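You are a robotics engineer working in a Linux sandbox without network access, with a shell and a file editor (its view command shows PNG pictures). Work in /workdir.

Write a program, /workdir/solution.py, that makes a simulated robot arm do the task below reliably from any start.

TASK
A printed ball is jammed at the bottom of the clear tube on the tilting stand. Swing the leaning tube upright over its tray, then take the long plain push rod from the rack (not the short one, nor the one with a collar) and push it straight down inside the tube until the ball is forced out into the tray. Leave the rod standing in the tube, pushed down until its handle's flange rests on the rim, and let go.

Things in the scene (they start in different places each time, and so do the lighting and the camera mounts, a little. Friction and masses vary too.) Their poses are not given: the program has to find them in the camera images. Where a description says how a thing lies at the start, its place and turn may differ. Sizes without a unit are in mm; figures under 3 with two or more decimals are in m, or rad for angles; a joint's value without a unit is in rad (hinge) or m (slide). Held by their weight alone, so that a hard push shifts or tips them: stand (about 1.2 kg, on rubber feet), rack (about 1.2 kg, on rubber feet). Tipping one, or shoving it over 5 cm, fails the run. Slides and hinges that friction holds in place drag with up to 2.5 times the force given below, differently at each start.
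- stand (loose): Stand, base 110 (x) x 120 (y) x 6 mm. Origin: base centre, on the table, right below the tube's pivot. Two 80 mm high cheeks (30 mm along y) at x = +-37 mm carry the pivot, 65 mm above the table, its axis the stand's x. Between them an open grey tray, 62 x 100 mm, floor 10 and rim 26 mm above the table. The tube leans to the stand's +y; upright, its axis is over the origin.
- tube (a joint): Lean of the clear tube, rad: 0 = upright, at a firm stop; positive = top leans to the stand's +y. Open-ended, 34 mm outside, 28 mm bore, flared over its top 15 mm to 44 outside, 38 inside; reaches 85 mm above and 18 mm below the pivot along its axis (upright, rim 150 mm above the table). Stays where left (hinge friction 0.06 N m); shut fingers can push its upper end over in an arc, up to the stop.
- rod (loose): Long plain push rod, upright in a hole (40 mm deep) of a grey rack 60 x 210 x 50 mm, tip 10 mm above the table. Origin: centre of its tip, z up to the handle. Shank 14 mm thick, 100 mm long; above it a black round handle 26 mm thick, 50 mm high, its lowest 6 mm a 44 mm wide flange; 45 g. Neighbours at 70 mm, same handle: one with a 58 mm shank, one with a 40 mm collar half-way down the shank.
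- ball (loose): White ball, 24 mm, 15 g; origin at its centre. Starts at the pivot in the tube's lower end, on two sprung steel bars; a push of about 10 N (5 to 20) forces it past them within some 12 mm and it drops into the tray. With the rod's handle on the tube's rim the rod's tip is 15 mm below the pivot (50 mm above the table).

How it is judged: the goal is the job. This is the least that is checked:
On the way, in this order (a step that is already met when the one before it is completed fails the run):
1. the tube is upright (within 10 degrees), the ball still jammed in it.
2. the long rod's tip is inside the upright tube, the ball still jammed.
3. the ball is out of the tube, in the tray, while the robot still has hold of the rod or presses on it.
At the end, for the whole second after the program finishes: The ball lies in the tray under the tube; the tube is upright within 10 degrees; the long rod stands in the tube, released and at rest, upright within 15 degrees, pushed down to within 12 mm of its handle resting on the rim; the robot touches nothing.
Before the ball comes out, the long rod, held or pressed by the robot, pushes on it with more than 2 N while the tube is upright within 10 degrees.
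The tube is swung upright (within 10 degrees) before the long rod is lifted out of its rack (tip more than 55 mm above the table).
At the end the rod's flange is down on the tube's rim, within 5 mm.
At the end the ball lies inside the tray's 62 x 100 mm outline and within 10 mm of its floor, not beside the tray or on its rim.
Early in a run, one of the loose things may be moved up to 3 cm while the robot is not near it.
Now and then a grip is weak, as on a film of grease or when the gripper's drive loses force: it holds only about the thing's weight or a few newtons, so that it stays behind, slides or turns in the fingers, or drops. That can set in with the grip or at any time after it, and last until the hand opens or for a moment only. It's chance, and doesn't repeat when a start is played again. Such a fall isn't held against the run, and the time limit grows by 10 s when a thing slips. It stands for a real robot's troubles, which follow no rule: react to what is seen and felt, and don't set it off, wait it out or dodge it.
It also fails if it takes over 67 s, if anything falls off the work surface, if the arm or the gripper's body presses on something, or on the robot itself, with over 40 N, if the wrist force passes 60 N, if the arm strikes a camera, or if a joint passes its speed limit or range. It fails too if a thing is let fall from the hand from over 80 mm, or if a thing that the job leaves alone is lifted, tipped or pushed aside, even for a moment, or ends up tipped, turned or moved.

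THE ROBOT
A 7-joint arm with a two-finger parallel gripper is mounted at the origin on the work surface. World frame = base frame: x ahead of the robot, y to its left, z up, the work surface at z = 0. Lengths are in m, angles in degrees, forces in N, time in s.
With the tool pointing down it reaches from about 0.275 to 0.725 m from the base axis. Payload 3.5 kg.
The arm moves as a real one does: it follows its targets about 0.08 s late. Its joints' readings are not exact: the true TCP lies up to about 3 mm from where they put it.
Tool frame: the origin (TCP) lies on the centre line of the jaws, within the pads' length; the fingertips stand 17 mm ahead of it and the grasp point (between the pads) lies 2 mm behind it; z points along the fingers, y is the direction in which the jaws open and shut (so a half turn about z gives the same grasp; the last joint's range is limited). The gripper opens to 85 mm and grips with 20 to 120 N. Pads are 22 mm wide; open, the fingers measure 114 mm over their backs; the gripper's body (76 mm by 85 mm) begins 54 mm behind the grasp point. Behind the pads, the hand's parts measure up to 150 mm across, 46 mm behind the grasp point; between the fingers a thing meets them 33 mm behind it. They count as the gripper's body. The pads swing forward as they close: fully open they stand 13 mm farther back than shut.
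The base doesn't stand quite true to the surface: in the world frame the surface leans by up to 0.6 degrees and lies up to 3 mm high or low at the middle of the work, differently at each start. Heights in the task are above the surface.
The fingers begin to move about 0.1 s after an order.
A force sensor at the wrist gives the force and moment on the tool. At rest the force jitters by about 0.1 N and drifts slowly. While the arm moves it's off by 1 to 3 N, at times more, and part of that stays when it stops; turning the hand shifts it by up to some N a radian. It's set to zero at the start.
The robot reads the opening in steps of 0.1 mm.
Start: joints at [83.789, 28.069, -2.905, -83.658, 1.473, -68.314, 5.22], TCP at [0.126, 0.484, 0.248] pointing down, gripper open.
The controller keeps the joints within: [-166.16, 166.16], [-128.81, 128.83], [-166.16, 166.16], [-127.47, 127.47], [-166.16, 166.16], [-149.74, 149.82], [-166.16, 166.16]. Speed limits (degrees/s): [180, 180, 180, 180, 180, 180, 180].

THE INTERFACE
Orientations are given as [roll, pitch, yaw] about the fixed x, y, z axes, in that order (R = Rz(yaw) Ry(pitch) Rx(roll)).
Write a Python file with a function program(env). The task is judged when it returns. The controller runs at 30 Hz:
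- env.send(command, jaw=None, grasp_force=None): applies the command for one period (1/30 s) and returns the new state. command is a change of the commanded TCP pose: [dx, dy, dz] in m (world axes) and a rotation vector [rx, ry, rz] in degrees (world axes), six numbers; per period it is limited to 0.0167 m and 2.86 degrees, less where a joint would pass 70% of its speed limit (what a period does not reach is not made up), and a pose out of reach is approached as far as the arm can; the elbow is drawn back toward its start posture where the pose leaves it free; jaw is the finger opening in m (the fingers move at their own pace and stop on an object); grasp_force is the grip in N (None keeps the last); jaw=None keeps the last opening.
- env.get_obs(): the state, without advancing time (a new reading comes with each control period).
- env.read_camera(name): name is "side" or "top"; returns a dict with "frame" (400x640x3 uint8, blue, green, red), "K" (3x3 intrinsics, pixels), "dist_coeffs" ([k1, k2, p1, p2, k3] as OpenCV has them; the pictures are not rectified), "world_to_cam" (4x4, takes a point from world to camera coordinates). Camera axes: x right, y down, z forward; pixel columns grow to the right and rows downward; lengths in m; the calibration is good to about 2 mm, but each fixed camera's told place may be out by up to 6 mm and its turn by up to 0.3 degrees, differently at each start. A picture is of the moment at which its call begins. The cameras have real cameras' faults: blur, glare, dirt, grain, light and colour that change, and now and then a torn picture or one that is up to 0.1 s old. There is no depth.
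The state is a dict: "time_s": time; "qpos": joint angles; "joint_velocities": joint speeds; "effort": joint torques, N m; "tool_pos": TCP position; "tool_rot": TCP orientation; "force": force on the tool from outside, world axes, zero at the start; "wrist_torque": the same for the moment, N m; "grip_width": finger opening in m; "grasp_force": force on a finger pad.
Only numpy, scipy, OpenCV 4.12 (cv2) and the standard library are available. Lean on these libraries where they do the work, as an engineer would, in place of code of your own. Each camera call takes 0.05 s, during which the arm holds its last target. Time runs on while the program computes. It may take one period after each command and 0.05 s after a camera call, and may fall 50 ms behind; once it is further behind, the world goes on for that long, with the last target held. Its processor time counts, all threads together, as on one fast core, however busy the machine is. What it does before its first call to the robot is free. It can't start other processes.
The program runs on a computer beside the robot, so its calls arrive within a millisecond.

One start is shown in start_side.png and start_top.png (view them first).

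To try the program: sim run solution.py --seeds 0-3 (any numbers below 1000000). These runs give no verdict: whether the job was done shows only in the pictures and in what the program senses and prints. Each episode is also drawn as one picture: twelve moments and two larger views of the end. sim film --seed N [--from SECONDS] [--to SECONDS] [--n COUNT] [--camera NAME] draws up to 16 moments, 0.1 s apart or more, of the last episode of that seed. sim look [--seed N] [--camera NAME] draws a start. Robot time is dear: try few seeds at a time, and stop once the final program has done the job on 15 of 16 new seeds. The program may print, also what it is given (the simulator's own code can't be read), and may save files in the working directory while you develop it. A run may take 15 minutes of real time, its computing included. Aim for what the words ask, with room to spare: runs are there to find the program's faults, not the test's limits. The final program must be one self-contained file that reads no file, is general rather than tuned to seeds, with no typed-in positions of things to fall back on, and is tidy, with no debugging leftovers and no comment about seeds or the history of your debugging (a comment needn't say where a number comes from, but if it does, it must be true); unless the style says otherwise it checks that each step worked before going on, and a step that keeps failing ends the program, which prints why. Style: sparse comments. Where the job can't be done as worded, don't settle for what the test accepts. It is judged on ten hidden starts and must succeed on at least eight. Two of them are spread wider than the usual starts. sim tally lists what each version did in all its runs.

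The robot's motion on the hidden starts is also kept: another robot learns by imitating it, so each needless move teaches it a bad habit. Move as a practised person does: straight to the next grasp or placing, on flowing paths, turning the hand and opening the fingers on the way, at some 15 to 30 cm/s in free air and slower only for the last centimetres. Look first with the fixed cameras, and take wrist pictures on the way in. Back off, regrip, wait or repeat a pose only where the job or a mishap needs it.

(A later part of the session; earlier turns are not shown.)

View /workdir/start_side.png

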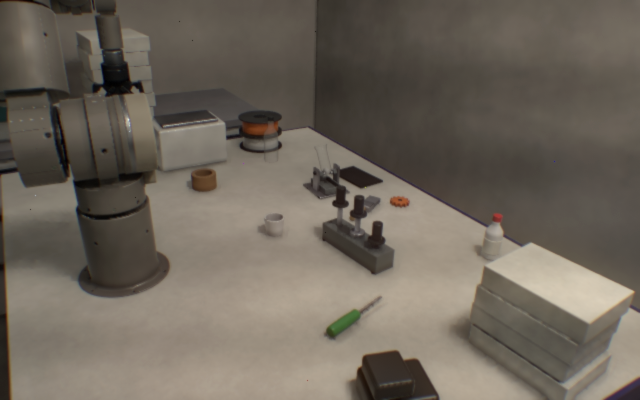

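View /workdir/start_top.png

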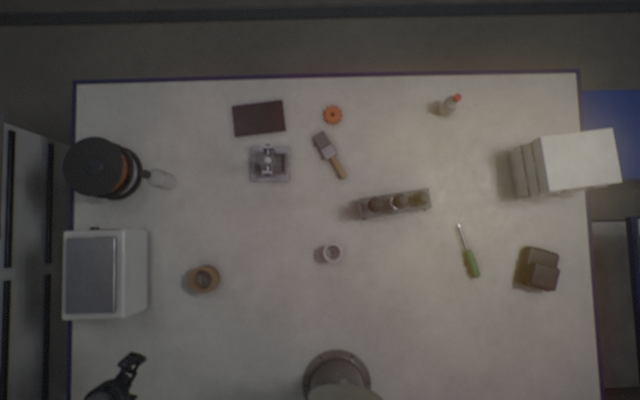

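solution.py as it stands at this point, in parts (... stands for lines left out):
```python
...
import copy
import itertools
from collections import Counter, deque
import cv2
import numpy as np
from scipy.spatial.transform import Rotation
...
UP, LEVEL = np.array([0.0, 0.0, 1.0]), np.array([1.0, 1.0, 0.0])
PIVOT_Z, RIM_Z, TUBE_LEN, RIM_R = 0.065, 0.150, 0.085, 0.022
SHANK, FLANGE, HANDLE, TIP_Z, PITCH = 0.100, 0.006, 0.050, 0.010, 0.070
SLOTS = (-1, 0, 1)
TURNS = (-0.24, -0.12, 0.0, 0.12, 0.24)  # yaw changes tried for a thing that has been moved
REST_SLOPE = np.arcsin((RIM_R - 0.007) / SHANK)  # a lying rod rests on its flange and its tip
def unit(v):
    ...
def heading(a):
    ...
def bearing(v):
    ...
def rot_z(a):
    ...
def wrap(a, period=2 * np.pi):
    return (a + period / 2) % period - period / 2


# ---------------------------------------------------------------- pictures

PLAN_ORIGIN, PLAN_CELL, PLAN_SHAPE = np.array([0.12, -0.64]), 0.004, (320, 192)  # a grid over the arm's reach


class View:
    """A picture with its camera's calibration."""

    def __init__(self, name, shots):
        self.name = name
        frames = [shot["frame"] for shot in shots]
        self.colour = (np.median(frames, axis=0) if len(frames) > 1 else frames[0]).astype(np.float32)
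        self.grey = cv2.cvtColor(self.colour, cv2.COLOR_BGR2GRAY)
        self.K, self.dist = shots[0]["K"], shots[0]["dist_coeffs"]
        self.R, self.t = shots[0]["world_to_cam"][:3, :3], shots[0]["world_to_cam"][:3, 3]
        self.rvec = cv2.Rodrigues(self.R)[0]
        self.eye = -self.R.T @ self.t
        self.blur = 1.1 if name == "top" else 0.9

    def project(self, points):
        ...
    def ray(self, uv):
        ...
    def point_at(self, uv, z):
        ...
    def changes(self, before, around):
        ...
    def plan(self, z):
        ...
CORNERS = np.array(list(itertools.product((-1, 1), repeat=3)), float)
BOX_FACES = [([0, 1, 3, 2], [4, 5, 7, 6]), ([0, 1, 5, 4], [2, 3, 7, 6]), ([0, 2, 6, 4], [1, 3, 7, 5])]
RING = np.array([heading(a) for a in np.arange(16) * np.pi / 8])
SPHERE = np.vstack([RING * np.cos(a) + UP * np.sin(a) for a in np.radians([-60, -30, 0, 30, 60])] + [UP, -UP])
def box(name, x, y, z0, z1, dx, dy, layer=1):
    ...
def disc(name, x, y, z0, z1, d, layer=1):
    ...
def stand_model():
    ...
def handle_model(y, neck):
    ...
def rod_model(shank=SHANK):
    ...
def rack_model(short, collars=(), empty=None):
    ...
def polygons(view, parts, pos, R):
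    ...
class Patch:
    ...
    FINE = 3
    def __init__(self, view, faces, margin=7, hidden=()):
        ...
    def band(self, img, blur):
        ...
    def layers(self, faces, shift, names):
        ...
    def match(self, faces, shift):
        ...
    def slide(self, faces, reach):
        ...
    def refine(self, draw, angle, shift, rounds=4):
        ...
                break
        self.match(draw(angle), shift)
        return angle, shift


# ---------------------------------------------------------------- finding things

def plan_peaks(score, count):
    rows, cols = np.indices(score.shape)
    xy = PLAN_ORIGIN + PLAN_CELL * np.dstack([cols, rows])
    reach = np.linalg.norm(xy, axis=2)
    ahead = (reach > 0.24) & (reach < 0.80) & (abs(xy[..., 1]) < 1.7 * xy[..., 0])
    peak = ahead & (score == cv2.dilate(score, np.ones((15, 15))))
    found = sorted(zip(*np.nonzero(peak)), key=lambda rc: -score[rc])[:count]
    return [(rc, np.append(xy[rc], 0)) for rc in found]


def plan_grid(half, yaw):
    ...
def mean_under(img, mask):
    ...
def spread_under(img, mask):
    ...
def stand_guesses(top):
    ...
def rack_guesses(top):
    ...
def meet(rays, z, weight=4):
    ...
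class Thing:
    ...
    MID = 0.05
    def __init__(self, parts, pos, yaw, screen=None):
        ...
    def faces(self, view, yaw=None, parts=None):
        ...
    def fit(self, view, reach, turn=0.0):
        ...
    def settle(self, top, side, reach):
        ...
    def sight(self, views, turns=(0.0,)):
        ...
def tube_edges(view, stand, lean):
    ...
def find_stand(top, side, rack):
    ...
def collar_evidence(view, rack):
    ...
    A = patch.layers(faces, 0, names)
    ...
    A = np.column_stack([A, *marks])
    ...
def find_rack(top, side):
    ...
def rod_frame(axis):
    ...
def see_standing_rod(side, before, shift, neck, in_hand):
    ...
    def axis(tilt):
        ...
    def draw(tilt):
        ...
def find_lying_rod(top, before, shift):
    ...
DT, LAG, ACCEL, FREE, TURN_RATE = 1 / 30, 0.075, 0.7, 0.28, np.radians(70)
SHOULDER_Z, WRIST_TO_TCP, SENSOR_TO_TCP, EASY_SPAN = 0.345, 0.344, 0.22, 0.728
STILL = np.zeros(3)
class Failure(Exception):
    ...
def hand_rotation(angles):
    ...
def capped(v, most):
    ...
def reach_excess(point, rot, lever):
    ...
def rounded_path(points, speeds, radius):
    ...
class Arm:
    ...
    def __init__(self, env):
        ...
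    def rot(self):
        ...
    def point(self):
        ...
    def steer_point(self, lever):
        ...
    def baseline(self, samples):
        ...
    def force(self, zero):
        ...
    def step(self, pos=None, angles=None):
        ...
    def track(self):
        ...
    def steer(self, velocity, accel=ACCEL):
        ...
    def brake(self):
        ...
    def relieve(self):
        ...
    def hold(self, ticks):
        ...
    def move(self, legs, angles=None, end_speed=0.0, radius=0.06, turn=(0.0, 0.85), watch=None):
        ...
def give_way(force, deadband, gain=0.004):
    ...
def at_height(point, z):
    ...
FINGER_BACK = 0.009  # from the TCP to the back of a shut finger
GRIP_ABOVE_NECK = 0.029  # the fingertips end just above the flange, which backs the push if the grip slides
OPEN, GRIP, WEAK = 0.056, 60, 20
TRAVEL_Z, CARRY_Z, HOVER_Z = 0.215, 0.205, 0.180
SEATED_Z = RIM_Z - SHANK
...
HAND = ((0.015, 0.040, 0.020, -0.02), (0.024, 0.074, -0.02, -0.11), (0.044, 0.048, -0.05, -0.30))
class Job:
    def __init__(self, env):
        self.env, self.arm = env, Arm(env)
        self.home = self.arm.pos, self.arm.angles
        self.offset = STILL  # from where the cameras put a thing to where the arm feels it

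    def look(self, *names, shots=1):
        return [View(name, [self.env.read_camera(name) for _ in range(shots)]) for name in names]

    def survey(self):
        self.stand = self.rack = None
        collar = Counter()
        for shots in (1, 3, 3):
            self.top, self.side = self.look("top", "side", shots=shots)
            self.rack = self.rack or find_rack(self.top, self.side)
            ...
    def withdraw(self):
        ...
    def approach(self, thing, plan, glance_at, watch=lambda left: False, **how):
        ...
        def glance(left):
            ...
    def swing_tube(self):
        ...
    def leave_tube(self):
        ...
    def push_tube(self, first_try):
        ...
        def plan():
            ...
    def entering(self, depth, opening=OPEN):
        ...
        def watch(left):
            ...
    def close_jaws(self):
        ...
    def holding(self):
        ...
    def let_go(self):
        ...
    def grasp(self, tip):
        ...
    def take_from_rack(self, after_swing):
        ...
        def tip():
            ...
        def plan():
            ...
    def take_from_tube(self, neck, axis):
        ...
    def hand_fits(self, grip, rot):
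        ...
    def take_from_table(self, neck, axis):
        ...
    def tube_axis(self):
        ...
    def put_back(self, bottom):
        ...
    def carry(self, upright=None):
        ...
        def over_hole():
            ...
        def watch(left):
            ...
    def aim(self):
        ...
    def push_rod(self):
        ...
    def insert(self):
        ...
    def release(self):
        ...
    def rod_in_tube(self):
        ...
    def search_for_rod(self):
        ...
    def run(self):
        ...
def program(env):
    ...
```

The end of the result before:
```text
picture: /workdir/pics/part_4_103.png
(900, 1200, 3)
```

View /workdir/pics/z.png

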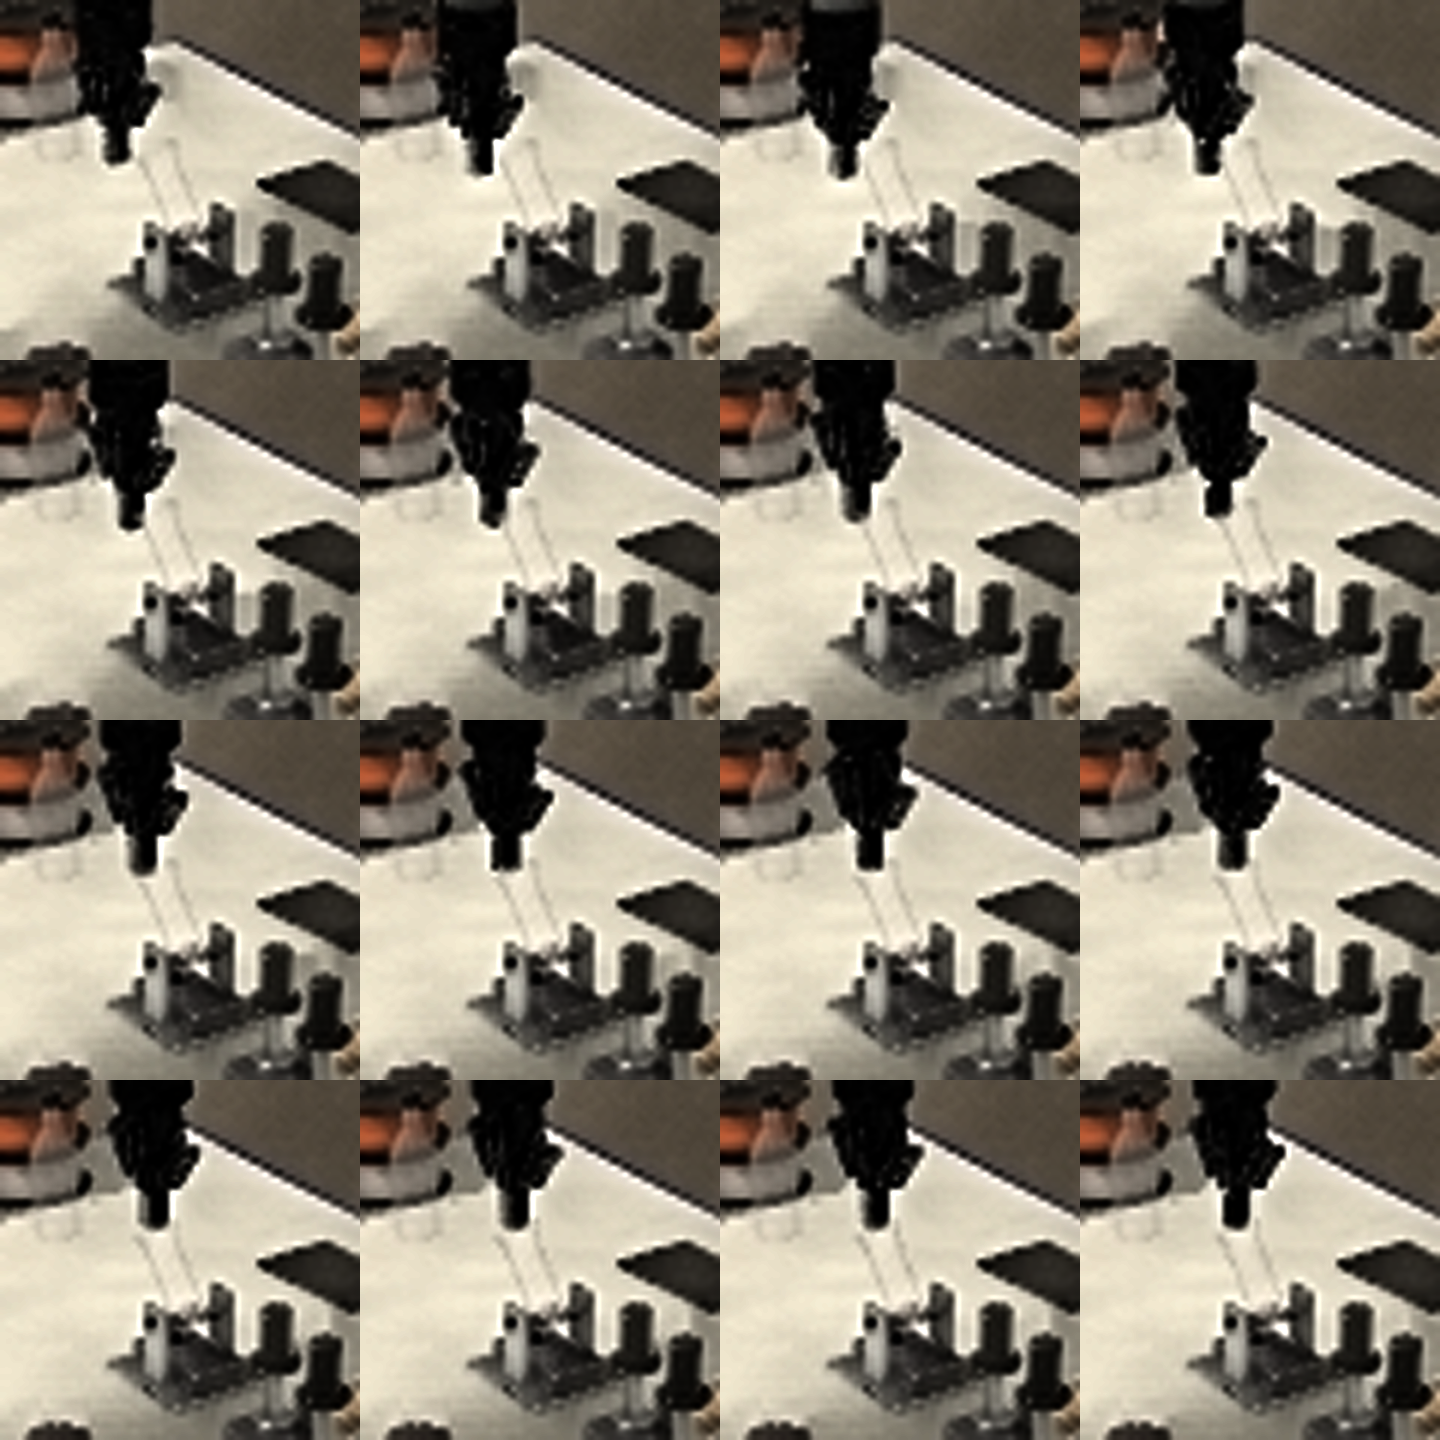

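```bash
cd /workdir && cat > ov2.py <<'E'
import pickle,sys,cv2,numpy as np
from solution import *
np.set_printoptions(precision=4,suppress=True)
log,sh=pickle.load(open(f'runs/{sys.argv[1]}.pkl','rb'))
V=[View(a,[r]) for a,o,r in sh[:2]]; R=find_rack(*V); S=find_stand(*V,R)
print(V[0].eye,V[1].eye,V[0].K[0,0],V[1].K[0,0],R.shift)
o=[]
for i in map(int,sys.argv[2:]):
    a,ob,r=sh[i]; v=View(a,[r]); u=v.project(ob['tool_pos']-.03*UP).round(); K=6
    c=cv2.getRectSubPix(r['frame'],(81,121),tuple(u)).astype(np.float32)
    c=cv2.resize(np.clip((c/np.percentile(c,95))**.7*235,0,255).astype(np.uint8),None,fx=K,fy=K,interpolation=cv2.INTER_CUBIC)
    rot=Rotation.from_euler('xyz',ob['tool_rot'],degrees=True); w=ob['grip_width']/2
    for s in(-1,1):
      for z in (.017-.013*(w/.0425)**2,):
        p=v.project(ob['tool_pos']+rot.apply([[x,s*y,z] for x,y in((-.011,w),(.011,w),(.011,w+.008),(-.011,w+.008))]))+S.shift[a]
        cv2.polylines(c,[((p-u+[40.5,60.5])*K).astype(np.int32)],True,(0,255,0),1)
    p=v.project(ob['tool_pos']+rot.apply([0,0,.129])+RING*.007)+S.shift[a]
    cv2.polylines(c,[((p-u+[40.5,60.5])*K).astype(np.int32)],True,(0,0,255),1)
    o.append(c)
cv2.imwrite('pics/z.png',np.hstack(o))
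E
python3 ov2.py h103 3 4 5; python3 - <<'E'
import pickle,glob,numpy as np,re
for f in sorted(glob.glob('/workdir/runs/*.txt')):
    for l in open(f):
        if 'push_tube' in l: print(f[14:],l.strip())
E
```

View /workdir/pics/z.png

```text
[0.4243 0.0063 1.2088] [-0.1487 -1.1168  0.6918] 392.13 507.3555555555556 {'top': array([ 0.3046, -0.8185]), 'side': array([-0.9763,  0.47  ])}
g29.txt 3.8 push_tube upright [476. 185.  -1.] [ 395. -250.    0.] [0.  6.5 0. ]
g31.txt 5.2 push_tube upright [652.  89.  -1.] [ 546. -192.   -1.] [-1.2 -2.3 -0. ]
g34.txt 3.3 push_tube upright [385. 239.   0.] [ 507. -173.   -0.] [-1.8  8.   0. ]
h103.txt 4.7 push_tube upright [563. 114.  -0.] [ 519. -171.   -0.] [-0.   0.2  0. ]
```

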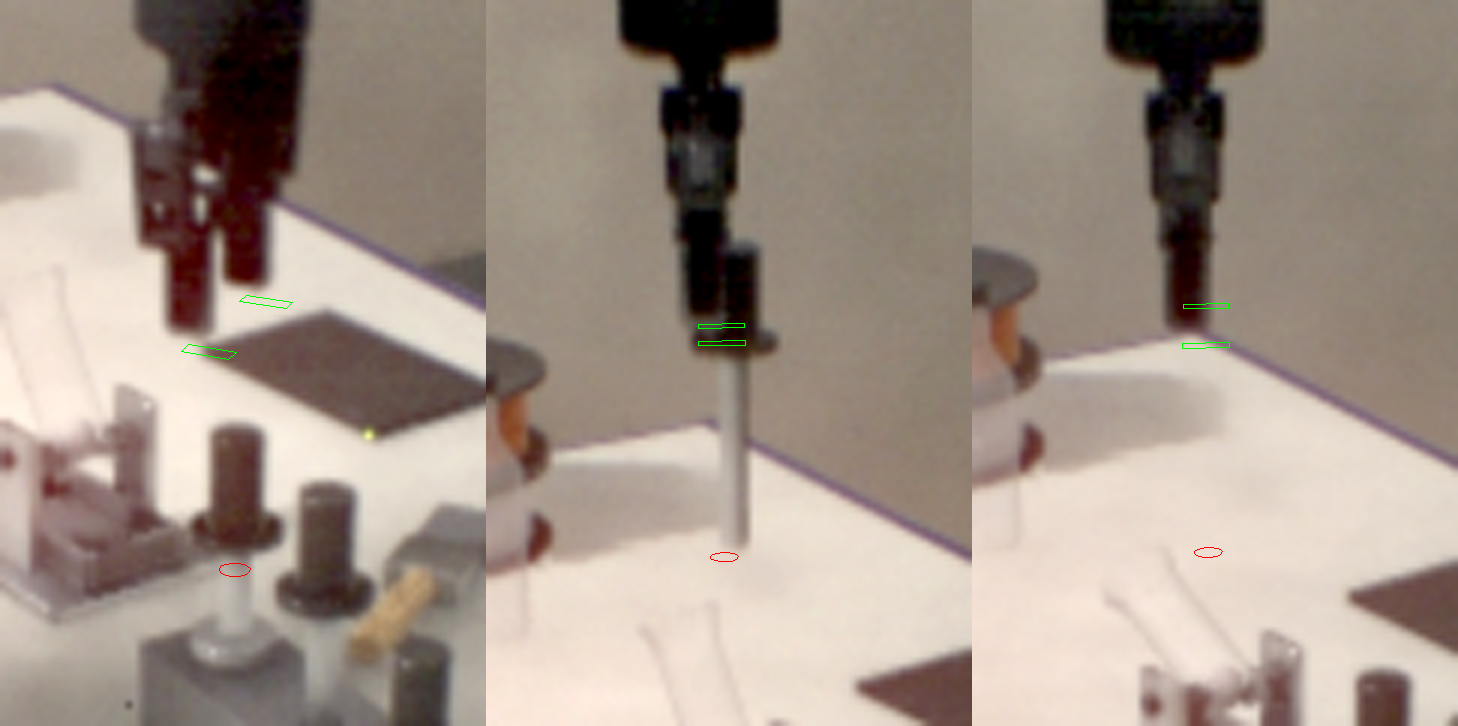

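```bash
cd /workdir && ls runs/*.pkl | tr '\n' ' '; ls data | head -50 | tr '\n' ' '; python3 - <<'E'
import pickle,cv2,numpy as np
o=[]
for n in('h103','g34'):
    log,sh=pickle.load(open(f'runs/{n}.pkl','rb'))
    o.append(np.hstack([cv2.resize(sh[i][2]['frame'],None,fx=1.5,fy=1.5,interpolation=cv2.INTER_CUBIC) for i in(0,1)]))
cv2.imwrite('pics/z.png',np.vstack(o))
E
```

View /workdir/pics/z.png

```text
runs/a0.pkl runs/a1.pkl runs/a11.pkl runs/a12.pkl runs/a14.pkl runs/a2.pkl runs/a3.pkl runs/a5.pkl runs/a9.pkl runs/b0.pkl runs/b14.pkl runs/b2.pkl runs/b9.pkl runs/c12.pkl runs/c16.pkl runs/c17.pkl runs/c18.pkl runs/c19.pkl runs/c20.pkl runs/c21.pkl runs/c22.pkl runs/c4.pkl runs/c5.pkl runs/d4.pkl runs/d6.pkl runs/d8.pkl runs/e16.pkl runs/e18.pkl runs/e20.pkl runs/e22.pkl runs/e23.pkl runs/e24.pkl runs/e25.pkl runs/e26.pkl runs/e27.pkl runs/e28.pkl runs/f29.pkl runs/f30.pkl runs/f31.pkl runs/f32.pkl runs/f33.pkl runs/f34.pkl runs/f8.pkl runs/g29.pkl runs/g31.pkl runs/g34.pkl runs/h103.pkl fits.pkl s0.pkl s1.pkl s10.pkl s11.pkl s12.pkl s13.pkl s14.pkl s15.pkl s2.pkl s3.pkl s4.pkl s5.pkl s6.pkl s7.pkl s8.pkl s9.pkl
```

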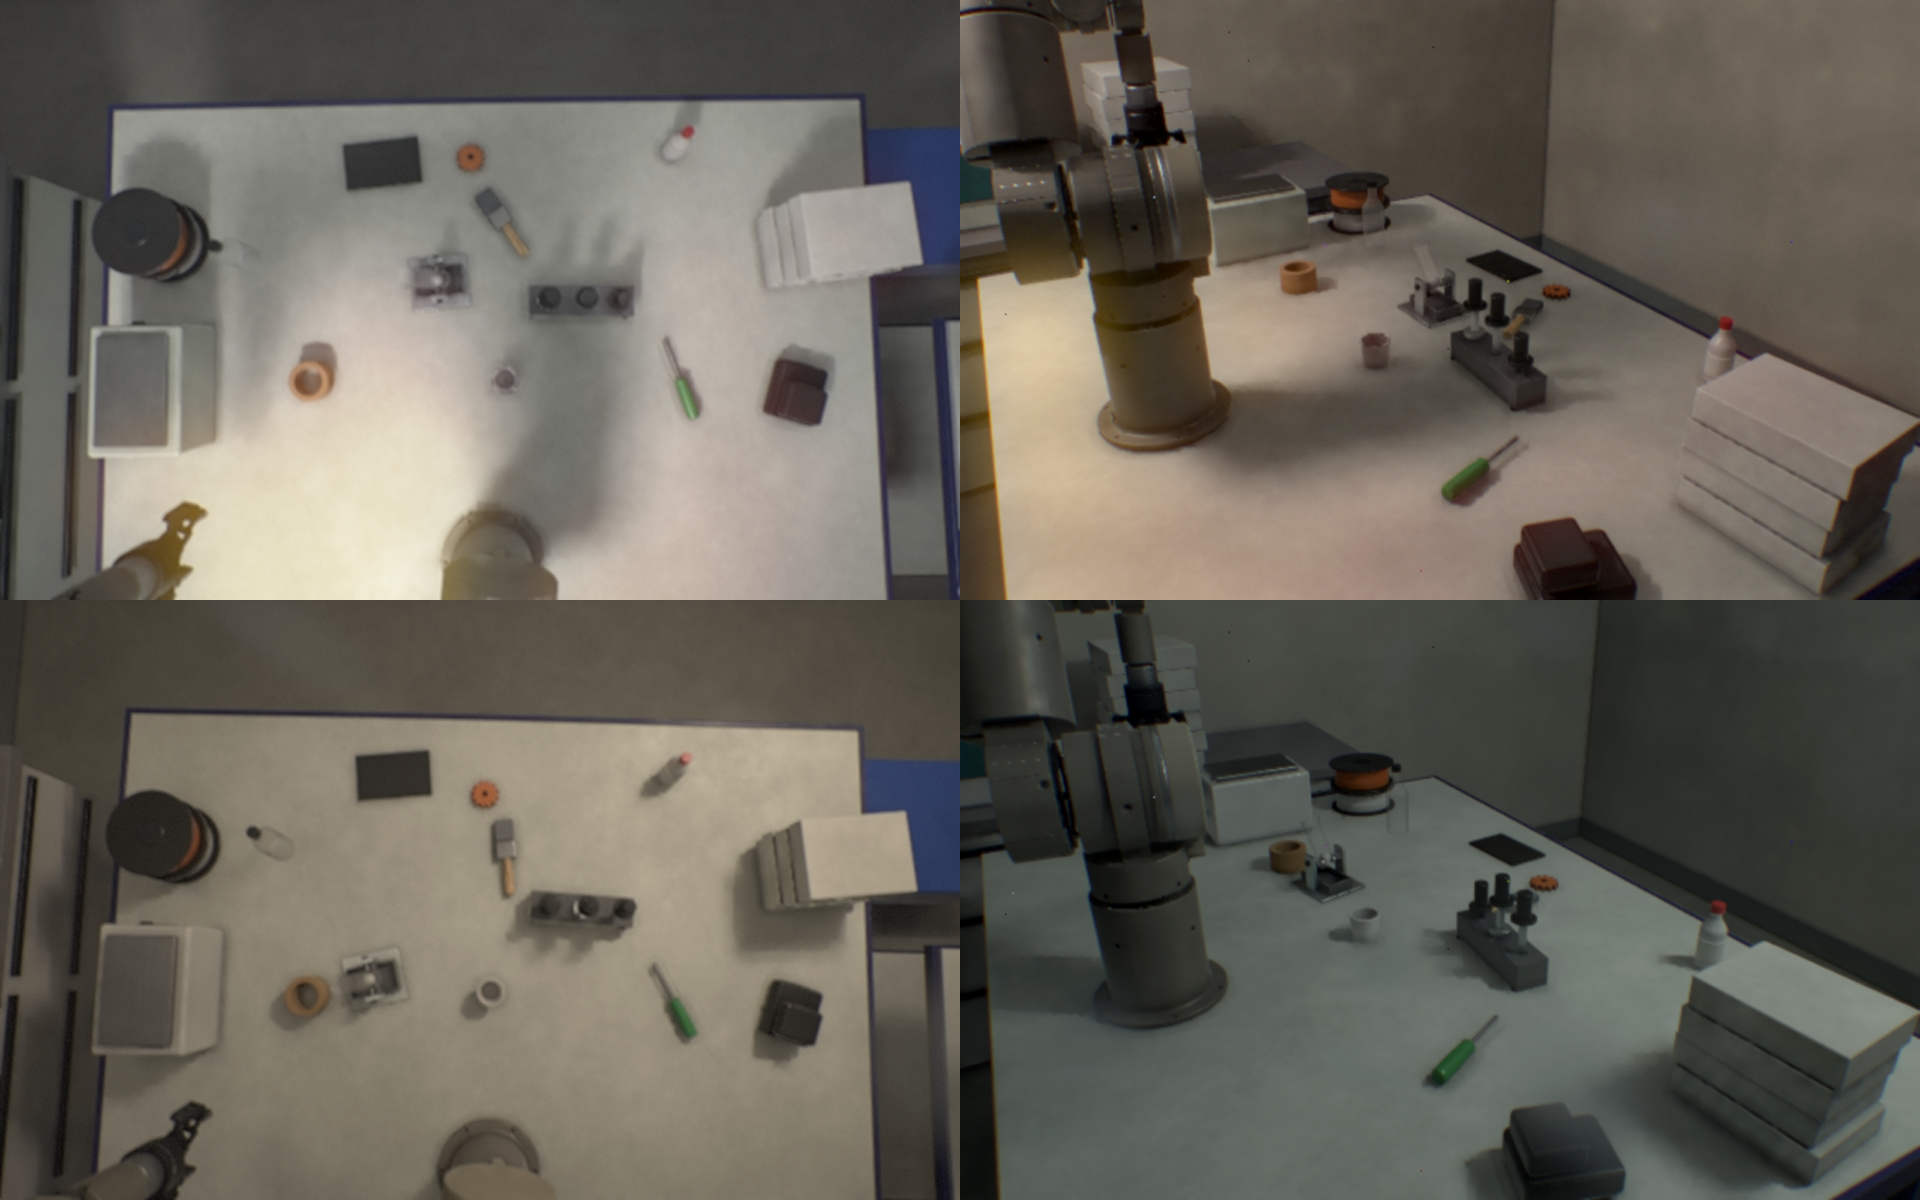

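```bash
cd /workdir && cat > cal.py <<'E'
import pickle,glob,sys,cv2,numpy as np,re
from solution import *
np.set_printoptions(precision=2,suppress=True,linewidth=200)
runs={}
for f in sorted(glob.glob('runs/*.pkl')):
    runs[int(re.findall(r'\d+',f)[0])]=f
D={s:pickle.load(open(f,'rb'))[1] for s,f in runs.items()}
def rect(v,c,half,cell,ex=None,ey=None):
    d=unit(c-v.eye)
    if ex is None: ex=unit(np.cross(d,UP)); ey=np.cross(d,ex)
    a,b=np.meshgrid(*[np.arange(-h,h+1e-9,cell) for h in half])
    uv=v.project(c+a[...,None]*ex+b[...,None]*ey).astype(np.float32)
    return np.log(np.maximum(cv2.remap(v.grey,uv,None,cv2.INTER_CUBIC,borderMode=cv2.BORDER_REPLICATE),0)+8)
def align(ims,m=16):
    hp=[cv2.GaussianBlur(i,(0,0),1.5)-cv2.GaussianBlur(i,(0,0),8) for i in ims]
    sh=np.zeros((len(ims),2))
    W=lambda i,s:cv2.warpAffine(i,np.float32([[1,0,-s[0]],[0,1,-s[1]]]),i.shape[::-1],borderMode=cv2.BORDER_REPLICATE)
    for it in range(4):
        T=np.mean([W(i,s) for i,s in zip(hp,sh)],0)[m:-m,m:-m]
        sh=np.array([cv2.minMaxLoc(cv2.matchTemplate(i,T,cv2.TM_CCOEFF_NORMED))[3] for i in hp],float)-m
        sh-=sh.mean(0)
    return sh,np.mean([W(i,s) for i,s in zip(ims,sh)],0)
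if __name__=='__main__':
    seeds=sorted(D); out=[]
    hs=[];H=[]
    for s in seeds:
        c=[x for x in D[s] if x[0]=='side' and x[1]['grip_width']>.05 and x[1]['time_s']>9 and np.abs(x[1]['joint_velocities']).max()<8 and x[1]['tool_pos'][0]>.25]
        if c: a,o,r=c[0]; hs.append(s); H.append(rect(View(a,[r]),o['tool_pos']+.05*UP,(.08,.11),.001))
    hsh,m=align(H); out.append(m)
    bs,m=align([rect(View('side',[D[s][1][2]]),.07*UP,(.14,.17),.001) for s in seeds]); out.append(m)
    bt,m=align([rect(View('top',[D[s][0][2]]),np.array([.05,0,.01]),(.14,.09),.001,np.array([0,-1.,0]),np.array([-1.,0,0])) for s in seeds]); out.append(m)
    gt,m=align([rect(View('top',[D[s][0][2]]),D[s][0][1]['tool_pos']+.04*UP,(.09,.1),.001,np.array([0,-1.,0]),np.array([-1.,0,0])) for s in seeds]); out.append(m)
    for i,s in enumerate(seeds): print(s,'hand',hsh[hs.index(s)] if s in hs else None,'base side',bs[i],'base top',bt[i],'grip top',gt[i])
    I=[seeds.index(s) for s in hs]; print(hsh.std(0),(hsh-bs[I]).std(0),bt.std(0),(bt-gt).std(0))
    o=[cv2.resize(cv2.normalize(m,None,0,255,cv2.NORM_MINMAX),None,fx=2,fy=2) for m in out]; h=max(x.shape[0] for x in o)
    cv2.imwrite('pics/z.png',np.hstack([np.pad(x,((0,h-x.shape[0]),(0,4))) for x in o]))
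E
python3 cal.py
```

View /workdir/pics/z.png

```text
0 hand [2.91 3.12] base side [ 1.03 -2.  ] base top [-1.   -3.88] grip top [-3.03 -5.84]
1 hand [4.91 5.12] base side [4.03 6.  ] base top [-6.    4.12] grip top [-5.03  3.16]
2 hand [ 1.91 -3.88] base side [ 5.03 -2.  ] base top [ 1.   -6.88] grip top [-1.03 -5.84]
3 hand [2.91 5.12] base side [4.03 4.  ] base top [ 5.   -0.88] grip top [ 2.97 -0.84]
4 hand [-1.09 -0.88] base side [-1.97  1.  ] base top [-1.    3.12] grip top [ 0.97 -0.84]
5 hand [-0.09 -4.88] base side [-0.97 -4.  ] base top [-2.   -1.88] grip top [ 0.97 -2.84]
6 hand [ 1.91 -4.88] base side [ 4.03 -2.  ] base top [6.   2.12] grip top [3.97 4.16]
8 hand [15.91  1.12] base side [2.03 6.  ] base top [ 2.   -0.88] grip top [ 1.97 -0.84]
9 hand [-6.09  1.12] base side [-3.97  0.  ] base top [-2.   -7.88] grip top [-2.03 -8.84]
11 hand [ 0.91 -4.88] base side [ 1.03 -4.  ] base top [2.   5.12] grip top [1.97 6.16]
12 hand [-11.09  -0.88] base side [-6.97 -1.  ] base top [-4.   -1.88] grip top [-1.03 -2.84]
14 hand [-7.09  5.12] base side [-1.97  3.  ] base top [-1.    4.12] grip top [-3.03  4.16]
16 hand [-0.09 -2.88] base side [ 0.03 -1.  ] base top [5.   3.12] grip top [4.97 1.16]
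17 hand [-2.09 -1.88] base side [-1.97 -2.  ] base top [-5.    5.12] grip top [-4.03  6.16]
18 hand [-2.09 -7.88] base side [ 0.03 -5.  ] base top [-1.   -3.88] grip top [-0.03 -2.84]
19 hand [-0.09 -2.88] base side [ 2.03 -3.  ] base top [-3.   -5.88] grip top [-1.03 -2.84]
20 hand [1.91 4.12] base side [1.03 3.  ] base top [6.   1.12] grip top [3.97 1.16]
21 hand [0.91 6.12] base side [-0.97  7.  ] base top [-5.   -1.88] grip top [-6.03 -2.84]
22 hand [ 0.91 -0.88] base side [-0.97 -2.  ] base top [2.   2.12] grip top [0.97 1.16]
23 hand [-5.09  4.12] base side [-5.97  4.  ] base top [3.   0.12] grip top [ 3.97 -2.84]
24 hand [-0.09  5.12] base side [0.03 6.  ] base top [-5.    4.12] grip top [-5.03  5.16]
25 hand [ 1.91 -3.88] base side [ 3.03 -4.  ] base top [3.   4.12] grip top [4.97 3.16]
26 hand [-1.09 -0.88] base side [0.03 2.  ] base top [-2.    4.12] grip top [0.97 4.16]
27 hand [-1.09  2.12] base side [-0.97  0.  ] base top [ 6.   -5.88] grip top [ 3.97 -4.84]
28 hand [-0.09  4.12] base side [1.03 2.  ] base top [-1.    4.12] grip top [-3.03  5.16]
29 hand [2.91 2.12] base side [2.03 1.  ] base top [3.   0.12] grip top [2.97 0.16]
30 hand [-0.09  2.12] base side [1.03 0.  ] base top [4.   3.12] grip top [4.97 4.16]
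31 hand [-3.09  2.12] base side [-5.97  2.  ] base top [-1.   -9.88] grip top [-0.03 -7.84]
32 hand [ 1.91 -7.88] base side [ 3.03 -7.  ] base top [-7.    2.12] grip top [-9.03  2.16]
33 hand [1.91 4.12] base side [1.03 4.  ] base top [0.   1.12] grip top [-2.03  1.16]
34 hand [5.91 0.12] base side [ 5.03 -3.  ] base top [7.   1.12] grip top [7.97 1.16]
103 hand [-9.09 -7.88] base side [-7.97 -9.  ] base top [-8.   -2.88] grip top [-7.03 -0.84]
[4.69 4.15] [3.05 1.98] [4.07 4.06] [1.67 1.47]
[ WARN:0@6.254] global loadsave.cpp:1063 imwrite_ Unsupported depth image for selected encoder is fallbacked to CV_8U.
```

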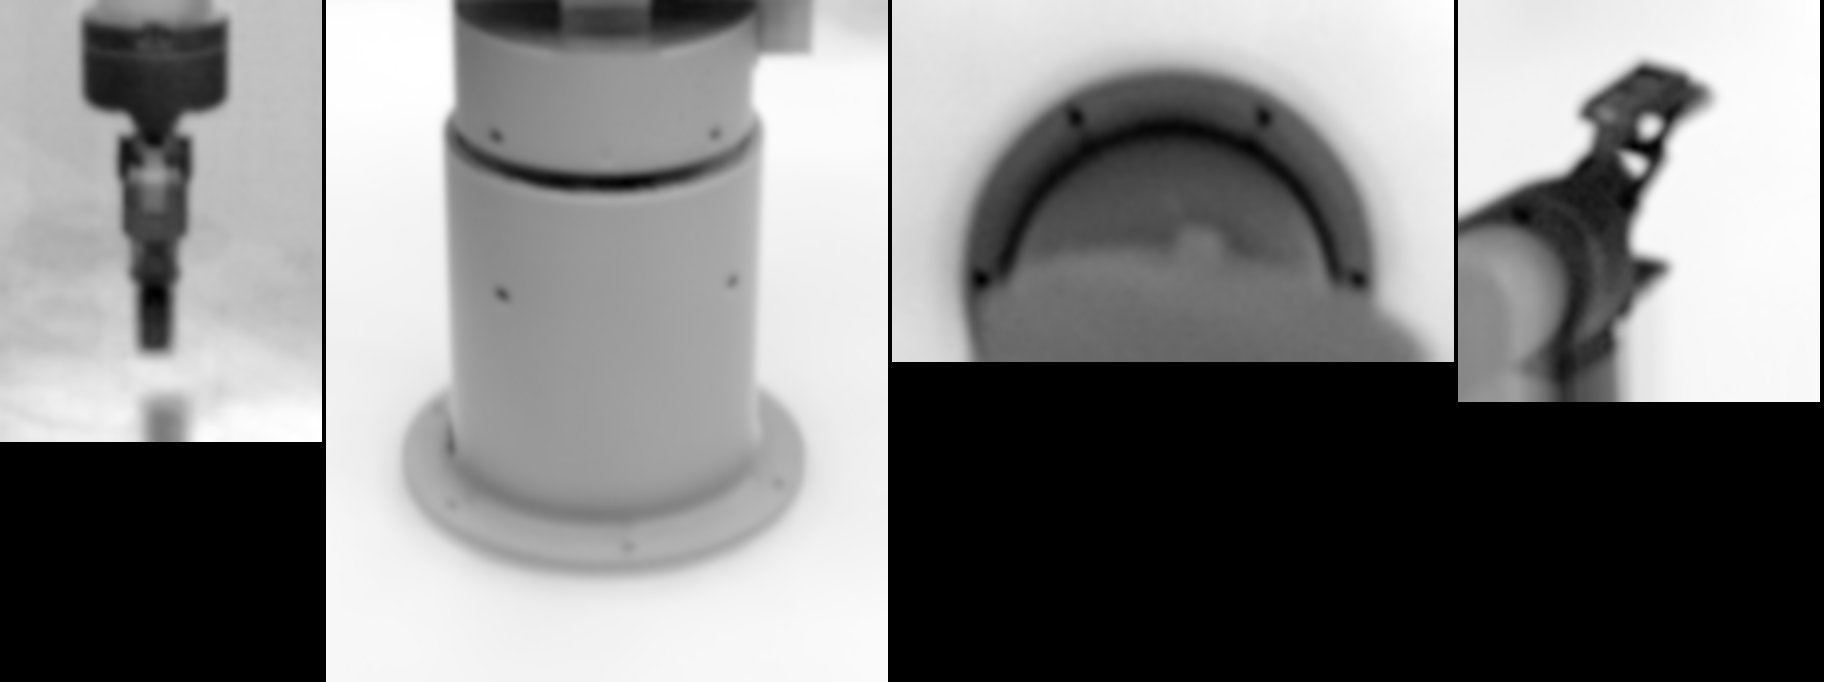

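```bash
cd /workdir && cp solution.py sol_v68.py && cat > cal2.py <<'E'
from cal import *
from scipy.optimize import minimize
seeds=sorted(D)
V={n:[View(n,[D[s][i][2]]) for s in seeds] for i,n in enumerate(('top','side'))}
def model(p):
    d,h,c,g=p
    return [disc("foot",0,0,0,h,d,0),disc("column",0,0,h,g,c,1),disc("groove",0,0,g,g+.008,c-.008,2),disc("neck",0,0,g+.008,.24,c-.006,3)]
def fit(v,p):
    faces=polygons(v,model(p),STILL,np.eye(3))
    hid=polygons(v,[disc("",0,0,.27,.43,.23)],STILL,np.eye(3))
    P=Patch(v,faces,12,hid)
    _,sh=P.refine(lambda a:faces,0.,P.slide(faces,7))
    return P.score,sh,P.gain
def mm(v,sh): return sh*np.linalg.norm(v.eye)/v.K[0,0]*1e3
if __name__=='__main__':
    p=np.array([.204,.012,.155,.19])
    def cost(p): return -np.mean([fit(v,p)[0] for n in V for v in V[n][::3]])
    for it in range(2):
      for k,vals in enumerate([np.arange(.198,.21,.002),np.arange(.008,.02,.002),np.arange(.148,.16,.002),np.arange(.18,.204,.003)]):
        c=[]
        for x in vals: q=p.copy();q[k]=x;c.append(cost(q))
        p[k]=vals[np.argmin(c)]; print(k,p*1e3,np.array(c)*100)
    for n in V:
        r=[fit(v,p) for v in V[n]]
        S=np.array([mm(v,x[1]) for v,x in zip(V[n],r)]); print(n,'mean',S.mean(0),'std',S.std(0),'score',np.array([x[0] for x in r]))
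        if n=='side': b,_=align([rect(v,.07*UP,(.14,.17),.001) for v in V[n]])
        else: b,_=align([rect(v,np.array([.05,0,.01]),(.14,.09),.001,np.array([0,-1.,0]),np.array([-1.,0,0])) for v in V[n]])
        print((S-b).T,(S-b).std(0))
E
python3 cal2.py
```

```text
0 [208.  12. 155. 190.] [-33.17 -35.42 -37.52 -39.45 -41.24 -42.86]
1 [208.   8. 155. 190.] [-43.15 -43.06 -42.86 -42.2  -41.5  -41.2 ]
2 [208.   8. 152. 190.] [-41.07 -42.73 -44.21 -44.   -41.84 -39.34 -37.27]
3 [208.   8. 152. 192.] [-40.55 -41.41 -42.54 -43.89 -44.3  -43.38 -41.86 -40.77]
0 [208.   8. 152. 192.] [-33.48 -35.69 -37.92 -40.48 -42.46 -44.3 ]
1 [208.  12. 152. 192.] [-44.3  -44.34 -44.55 -43.98 -43.42 -42.89]
2 [208.  12. 152. 192.] [-41.32 -43.19 -44.55 -44.35 -42.18 -39.66 -37.25]
3 [208.  12. 152. 192.] [-40.53 -41.29 -42.56 -43.61 -44.55 -44.18 -43.3  -41.9 ]
top mean [-2.04 -1.49] std [4.83 4.99] score [0.47 0.62 0.45 0.27 0.61 0.59 0.53 0.39 0.35 0.24 0.42 0.57 0.48 0.52 0.41 0.46 0.19 0.76 0.51 0.57 0.46 0.55 0.45 0.59 0.47 0.55 0.46 0.14 0.58 0.41 0.48 0.26]
[[-2.25 -4.05 -1.99  0.99 -2.27 -1.4  -1.38 -0.85 -3.   -0.03 -4.   -3.05 -1.42 -2.27 -2.36 -1.84  0.43 -3.1  -1.77 -2.77 -1.91 -2.21 -2.41 -1.34 -2.68 -0.69 -2.43 -1.75 -1.76 -2.47 -2.91 -4.28]
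 [-0.56  1.31  0.38 -7.4   0.24  1.75  0.6   0.88  1.67  4.45 -8.65 -7.5   2.19  1.36 -0.92 -0.22  2.74 -1.06 -3.27 -6.91 -8.63 -4.26  0.37 -1.52 -8.25 -1.01 -6.94  2.21  1.2   1.88 -1.32 -2.61]] [1.16 3.74]
side mean [-1.12  3.66] std [4.06 4.71] score [0.37 0.48 0.42 0.38 0.44 0.37 0.6  0.5  0.34 0.48 0.54 0.45 0.48 0.39 0.55 0.56 0.5  0.45 0.5  0.45 0.37 0.42 0.53 0.46 0.49 0.53 0.53 0.46 0.42 0.44 0.46 0.44]
[[-1.06  1.55 -0.97  1.01 -1.29 -1.73 -0.82 -0.1  -2.82 -1.52 -2.77 -0.49 -0.4  -1.5  -2.69 -1.23  0.39  0.62 -2.17 -1.98  0.45 -2.52 -1.45 -1.23 -1.21 -1.55 -0.05 -2.32 -2.04 -0.38 -0.49 -3.04]
 [ 4.47  3.74  1.45  8.44  6.5   4.54  3.98  1.61  1.46  3.83  3.83  4.75  3.48  6.34  1.27  5.21  4.78  3.14  1.86  2.88  6.6  -4.13  0.95  5.9   3.11  0.56  4.83  6.34  3.36  1.52  3.22  7.15]] [1.15 2.41]
```

```bash
cd /workdir && cat > cal3.py <<'E'
from cal import *
seeds=sorted(D)
V={n:[View(n,[D[s][i][2]]) for s in seeds] for i,n in enumerate(('top','side'))}
B={'side':align([rect(v,.07*UP,(.14,.17),.001) for v in V['side']])[0],
   'top':align([rect(v,np.array([.05,0,.01]),(.14,.09),.001,np.array([0,-1.,0]),np.array([-1.,0,0])) for v in V['top']])[0]}
def fit(view,p,use=None):
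    foot,fz,col,gr,gz,ring,rz=p
    front=bearing(view.eye); pixel=np.linalg.norm(view.eye)/view.K[0,0]
    arc=np.array([heading(front+a) for a in np.linspace(-1.4,1.4,30)])
    step,line=((-1,-1),(1,1)),((-1.6,.7),(0,-1.4),(1.6,.7))
    if view.name=='top':
        marks=[(arc*foot+fz*UP,arc,step),(arc*ring+rz*UP,arc,line)]
    else:
        sides=np.repeat([heading(front+s*1.51) for s in(-1,1)],15,0)
        marks=[(arc*foot,arc,step),(arc*gr+gz*UP,UP,line),(sides*col+np.tile(np.linspace(.07,.18,15),2)[:,None]*UP,sides,step)]
    if use is not None: marks=[marks[i] for i in use]
    grey=np.log(cv2.GaussianBlur(view.grey,(3,3),.6)+5)
    g=np.arange(-6,6.1,.25); shifts=np.dstack(np.meshgrid(g,g)).reshape(-1,1,2)
    score=0
    for pts,n,prof in marks:
        uv=view.project(pts); d=view.project(pts+.001*n)-uv; d/=np.linalg.norm(d,axis=1,keepdims=True)
        c=sum(w*cv2.remap(grey,(uv+k*d+shifts).astype(np.float32),None,cv2.INTER_CUBIC,borderMode=cv2.BORDER_REPLICATE) for k,w in prof)
        score=score+np.tanh(c/.4).mean(1)/len(marks)
    return score.max(),shifts[score.argmax(),0]*pixel*1e3
p=np.array([.102,.004,.0765,.076,.194,.080,.014])
for n,ks in(('top',(0,1,5,6)),('side',(0,2,3,4))):
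    for k in ks:
        r=[]
        for d in np.arange(-3,4)*(.003 if k in(1,6) else .0015):
            q=p.copy();q[k]+=d;r.append(np.mean([fit(v,q)[0] for v in V[n][::3]]))
        print(n,k,np.array(r)*100)
    for use in [None]+[[i] for i in range(2 if n=='top' else 3)]:
        r=[fit(v,p,use) for v in V[n]]; S=np.array([x[1] for x in r])
        print(n,use,'mean',S.mean(0),'resid',(S-B[n]).std(0),'max',np.abs(S-S.mean(0)-B[n]).max(0),'score',min(x[0] for x in r),np.mean([x[0] for x in r]))
E
python3 cal3.py
```

```text
top 0 [20.9  22.97 25.87 29.1  31.76 33.16 33.24]
top 1 [31.43 30.81 30.02 29.1  28.12 27.15 26.11]
top 5 [29.55 30.7  30.6  29.1  26.35 23.39 21.12]
top 6 [25.47 26.67 27.87 29.1  30.26 31.31 32.12]
top None mean [-1.8  -0.54] resid [0.68 0.86] max [1.61 2.1 ] score 0.13120079 0.31733146
top [0] mean [-1.69 -3.43] resid [1.14 1.07] max [2.53 2.41] score 0.20472935 0.47445258
top [1] mean [-1.54  2.07] resid [0.75 1.  ] max [2.44 2.12] score 0.095806725 0.24187487
side 0 [52.01 55.64 60.58 64.24 66.01 66.07 64.89]
side 2 [55.89 60.85 64.13 64.24 60.85 54.66 49.66]
side 3 [67.2  67.38 66.43 64.24 61.25 57.83 54.69]
side 4 [54.52 56.75 60.53 64.24 65.96 66.14 64.65]
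side None mean [-2.07  0.58] resid [0.99 2.51] max [1.89 5.17] score 0.4131438 0.646636
side [0] mean [-1.84  1.28] resid [1.11 3.79] max [2.26 8.93] score 0.44822946 0.718051
side [1] mean [-2.77  0.08] resid [2.07 1.86] max [4.95 4.01] score 0.26031795 0.59870005
side [2] mean [ -4.38 -11.03] resid [1.13 2.57] max [2.27 7.17] score 0.47111666 0.7772287
```

```bash
cd /workdir && python3 - <<'E'
s=open('solution.py').read()
s=s.replace('''    """A picture with its camera's calibration."""

    def __init__(self, name, shots):
''','''    """A picture with its camera's calibration, corrected by a shift in pixels."""

    def __init__(self, name, shots, correction=(0, 0)):
''')
s=s.replace('''        self.K, self.dist = shots[0]["K"], shots[0]["dist_coeffs"]
''','''        self.K, self.dist = shots[0]["K"].copy(), shots[0]["dist_coeffs"]
        self.K[:2, 2] += correction
''')
s=s.replace('''def plan_peaks(score, count):''','''def base_shift(view):
    """How many pixels the robot's base lies from where the calibration puts it; zero if it hardly shows."""
    front = bearing(view.eye)
    arc = np.array([heading(front + a) for a in np.linspace(-1.4, 1.4, 30)])
    edge, dark_line = ((-1, -1), (1, 1)), ((-1.6, 0.7), (0, -1.4), (1.6, 0.7))  # (pixels across, weight)
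    if view.name == "top":  # the foot's outline, and the seam between foot and column
        marks = [(arc * 0.105 + 0.004 * UP, arc, edge), (arc * 0.0785 + 0.014 * UP, arc, dark_line)]
    else:  # the column's sides, and the groove of the first joint
        sides = np.repeat([heading(front + a) for a in (-1.51, 1.51)], 15, axis=0)
        heights = np.tile(np.linspace(0.07, 0.18, 15), 2)[:, None] * UP
        marks = [(sides * 0.076 + heights, sides, edge), (arc * 0.074 + 0.195 * UP, UP, dark_line)]
    grey = np.log(cv2.GaussianBlur(view.grey, (3, 3), 0.6) + 5)
    shifts = np.array(list(itertools.product(np.arange(-6, 6.1, 0.25), repeat=2)))
    score = np.zeros(len(shifts))
    for points, outward, profile in marks:
        uv = view.project(points)
        across = view.project(points + 0.001 * outward) - uv
        across /= np.linalg.norm(across, axis=1, keepdims=True)
        contrast = sum(weight * cv2.remap(grey, np.float32(uv + k * across + shifts[:, None]), None, cv2.INTER_CUBIC,
                                          borderMode=cv2.BORDER_REPLICATE) for k, weight in profile)
        score += np.tanh(contrast / 0.4).mean(1) / len(marks)
    return shifts[score.argmax()] * (score.max() > 0.08)


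def plan_peaks(score, count):''')
s=s.replace('''        return [View(name, [self.env.read_camera(name) for _ in range(shots)]) for name in names]

    def survey(self):
        self.stand = self.rack = None
        collar = Counter()
        for shots in (1, 3, 3):
            self.top, self.side = self.look("top", "side", shots=shots)
''','''        views = []
        for name in names:
            pictures = [self.env.read_camera(name) for _ in range(shots)]
            if name not in self.correction:
                self.correction[name] = base_shift(View(name, pictures))
            views.append(View(name, pictures, self.correction[name]))
        return views

    def survey(self):
        self.stand = self.rack = None
        collar = Counter()
        for shots in (1, 3, 3):
            self.top, self.side = self.look("top", "side", shots=shots)
''')
s=s.replace('''        self.offset = STILL  # from''','''        self.correction = {}
        self.offset = STILL  # from''')
open('solution.py','w').write(s)
E
cat > cal4.py <<'E'
from cal import *
import time
seeds=sorted(D); res={0:[],1:[]}; C=[]
for s in seeds:
    sh=D[s]; V0=[View(a,[r]) for a,o,r in sh[:2]]; t=time.process_time(); c=[base_shift(v) for v in V0]; t=time.process_time()-t; C.append(np.ravel(c))
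    for k in(0,1):
        V=[View(a,[r],cc*k) for (a,o,r),cc in zip(sh[:2],c)]; R=find_rack(*V); S=find_stand(*V,R)
        res[k].append([np.r_[T.pos*1e3,T.shift['top'],T.shift['side']] for T in(S,R)])
    print(s,C[-1],'%.3f'%t,res[1][-1][0][:3]-res[0][-1][0][:3],res[1][-1][0][2:],res[1][-1][1][2:])
print('corr mean',np.mean(C,0),np.std(C,0))
for k in res: r=np.array(res[k])[...,2:]; print(k,'mean',r.mean(0),'std',r.std(0),sep='\n')
pickle.dump((seeds,res,C),open('data/cal.pk','wb'))
E
python3 cal4.py
```

```text
0 [-0.75 -1.25 -0.25  1.  ] 0.038 [-1.82 -1.83  0.64] [-0.06  0.03 -0.14 -0.14  0.11] [-0.12 -0.04 -0.11 -0.09  0.22]
1 [-2.5  1.5  1.5  2.5] 0.041 [ 0.65 -2.02  1.66] [ 0.1  -0.03  0.2   0.18 -0.18] [-0.25 -0.25  0.07  0.22  0.38]
2 [ 0.   -2.    1.   -1.25] 0.040 [-5.46 -1.49 -0.41] [-0.39 -0.14 -0.29 -0.16  0.58] [ 0.05  0.21 -0.26 -0.38 -0.02]
3 [1.25 0.25 1.5  2.  ] 0.034 [-0.87  4.28  1.16] [-0.5  -0.03 -0.62 -0.52  0.75] [-0.4   0.07 -0.65 -0.73  0.77]
4 [-1.    1.25 -1.75  1.5 ] 0.054 [ 4.85 -1.96  0.72] [ 0.66  0.54 -0.11 -0.35 -0.97] [ 0.7   0.19  0.63  0.5  -1.25]
5 [-1.   -0.25 -1.5  -0.5 ] 0.054 [ 0.76 -4.   -0.11] [ 0.1  -0.18  0.46  0.46 -0.23] [-0.41 -0.64  0.49  0.92  0.58]
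6 [ 1.5   0.75  0.75 -0.5 ] 0.038 [ 0.79  4.12 -0.57] [ 0.37  0.23  0.08 -0.03 -0.56] [ 0.45  0.4  -0.01 -0.23 -0.76]
8 [ 0.   -0.25  0.5   2.25] 0.059 [-0.05  2.17  1.14] [ 0.07  0.14 -0.17 -0.21 -0.11] [ 0.09 -0.05  0.22  0.26 -0.18]
9 [-1.   -2.25 -2.75  0.5 ] 0.053 [-0.41 -5.13  0.59] [-0.19 -0.2   0.13  0.2   0.28] [-0.11 -0.17  0.11  0.21  0.17]
11 [ 0.25  1.75 -0.75 -1.5 ] 0.045 [ 4.18  0.24 -0.92] [-0.66 -0.6   0.2   0.46  1.  ] [-0.27 -0.5   0.44  0.71  0.3 ]
12 [-1.75 -0.75 -4.25  0.25] 0.038 [ 4.24 -7.64  0.39] [ 0.02 -0.13  0.26  0.26 -0.05] [ 0.49  0.2   0.38  0.24 -0.84]
14 [-1.    1.25 -1.25  2.5 ] 0.054 [ 4.99 -0.6   1.43] [ 0.44  0.1   0.39  0.24 -0.65] [ 0.43  0.31  0.12 -0.06 -0.73]
16 [ 1.25  1.25 -0.5   0.75] 0.040 [4.2  4.37 0.27] [ 0.68  0.3   0.36  0.15 -1.06] [ 0.8   0.35  0.51  0.29 -1.35]
17 [-2.    1.75 -1.75  1.  ] 0.046 [ 5.23 -4.21  0.65] [ 0.4  -0.24  0.95  0.84 -0.6 ] [ 0.14 -0.13  0.4   0.49 -0.29]
18 [-0.75 -1.5  -1.5  -1.75] 0.042 [-1.5  -5.15 -0.57] [ 0.26 -0.14  0.6   0.53 -0.4 ] [ 0.31 -0.2   0.66  0.77 -0.69]
19 [-1.25 -1.75 -0.25 -0.5 ] 0.043 [-3.37 -4.45  0.16] [-0.12 -0.17  0.16  0.21  0.2 ] [-0.11 -0.33  0.42  0.59  0.15]
20 [1.75 0.5  0.25 2.25] 0.046 [2.29 6.64 0.84] [ 0.05  0.04 -0.01 -0.03 -0.08] [ 0.72  0.49  0.14 -0.15 -1.15]
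21 [-2.   -0.75 -0.5   3.5 ] 0.040 [-311.26  210.63    1.73] [ 0.    0.69 -0.2  -0.63 -1.  ] [ 0.64  0.69 -0.2  -0.63 -1.  ]
22 [ 0.25  0.75 -1.25 -0.25] 0.046 [ 2.71 -0.38 -0.39] [-0.31 -0.08 -0.32 -0.24  0.51] [-0.04 -0.11  0.14  0.2   0.04]
23 [ 0.5   0.25 -3.    2.5 ] 0.057 [6.03 1.49 1.17] [ 0.57  0.4   0.04 -0.17 -0.85] [ 0.82  0.46  0.36  0.08 -1.37]
24 [-2.    1.5  -0.25  3.5 ] 0.041 [ 3.54 -2.35  1.98] [ 0.77  0.24  0.56  0.35 -1.19] [ 0.22 -0.04  0.38  0.39 -0.41]
25 [ 0.75  1.5   0.25 -1.75] 0.042 [ 1.82  1.32 -1.09] [-0.35 -0.33  0.13  0.28  0.51] [ 0.06  0.12 -0.11 -0.21 -0.09]
26 [-1.25  1.25 -0.75  1.  ] 0.056 [ 3.2  -1.73  0.75] [ 0.34  0.14  0.22  0.1  -0.53] [ 0.46  0.07  0.5   0.44 -0.85]
27 [ 1.25 -1.25 -0.75  1.75] 0.039 [0.23 3.23 0.76] [ 0.55  0.26  0.21  0.04 -0.79] [ 0.02  0.13 -0.17 -0.24  0.02]
28 [-0.75  1.25 -0.25  1.75] 0.041 [3.14 0.38 0.84] [ 0.32  0.21  0.05 -0.05 -0.48] [ 0.36  0.41 -0.16 -0.37 -0.54]
29 [0.75 0.   0.25 1.  ] 0.043 [0.46 3.01 0.24] [-0.33 -0.22 -0.05  0.06  0.49] [ 0.21  0.19  0.   -0.11 -0.36]
30 [1.   1.   0.   0.75] 0.039 [2.42 3.24 0.11] [-0.26 -0.18 -0.03  0.06  0.41] [-0.01 -0.06  0.1   0.15 -0.  ]
31 [-0.5 -3.5 -3.5  2. ] 0.045 [-1.13 -4.43  1.23] [ 0.64 -0.25  1.23  1.16 -1.07] [ 0.17 -0.48  0.99  1.28 -0.45]
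32 [-2.75  1.    0.   -2.25] 0.057 [-0.63 -8.56 -0.85] [-0.42 -0.15 -0.33 -0.22  0.62] [-0.06  0.02 -0.11 -0.12  0.12]
33 [-0.5   0.5   0.    1.75] 0.057 [1.35 0.39 0.88] [-0.49 -0.2  -0.29 -0.14  0.71] [-0.2  -0.17 -0.02  0.07  0.34]
34 [ 1.5   0.5   1.75 -0.25] 0.050 [-0.9   4.76 -0.44] [-0.43 -0.12 -0.39 -0.26  0.64] [-0.83 -0.41 -0.44 -0.2   1.43]
103 [-3.   -1.   -5.   -2.25] 0.092 [  2.06 -13.16  -0.48] [-0.58 -0.83  0.76  1.05  0.8 ] [-0.54 -0.78  0.55  0.99  0.79]
corr mean [-0.43  0.1  -0.75  0.73] [1.32 1.33 1.58 1.6 ]
0
mean
[[-0.38 -0.16 -0.23 -0.1   0.59]
 [-0.23 -0.13 -0.12 -0.04  0.4 ]]
std
[[0.69 0.62 0.9  0.96 1.03]
 [0.68 0.65 0.79 1.04 1.16]]
1
mean
[[ 0.04 -0.03  0.13  0.11 -0.1 ]
 [ 0.12 -0.    0.17  0.17 -0.22]]
std
[[0.41 0.3  0.39 0.4  0.65]
 [0.4  0.34 0.35 0.46 0.66]]
```

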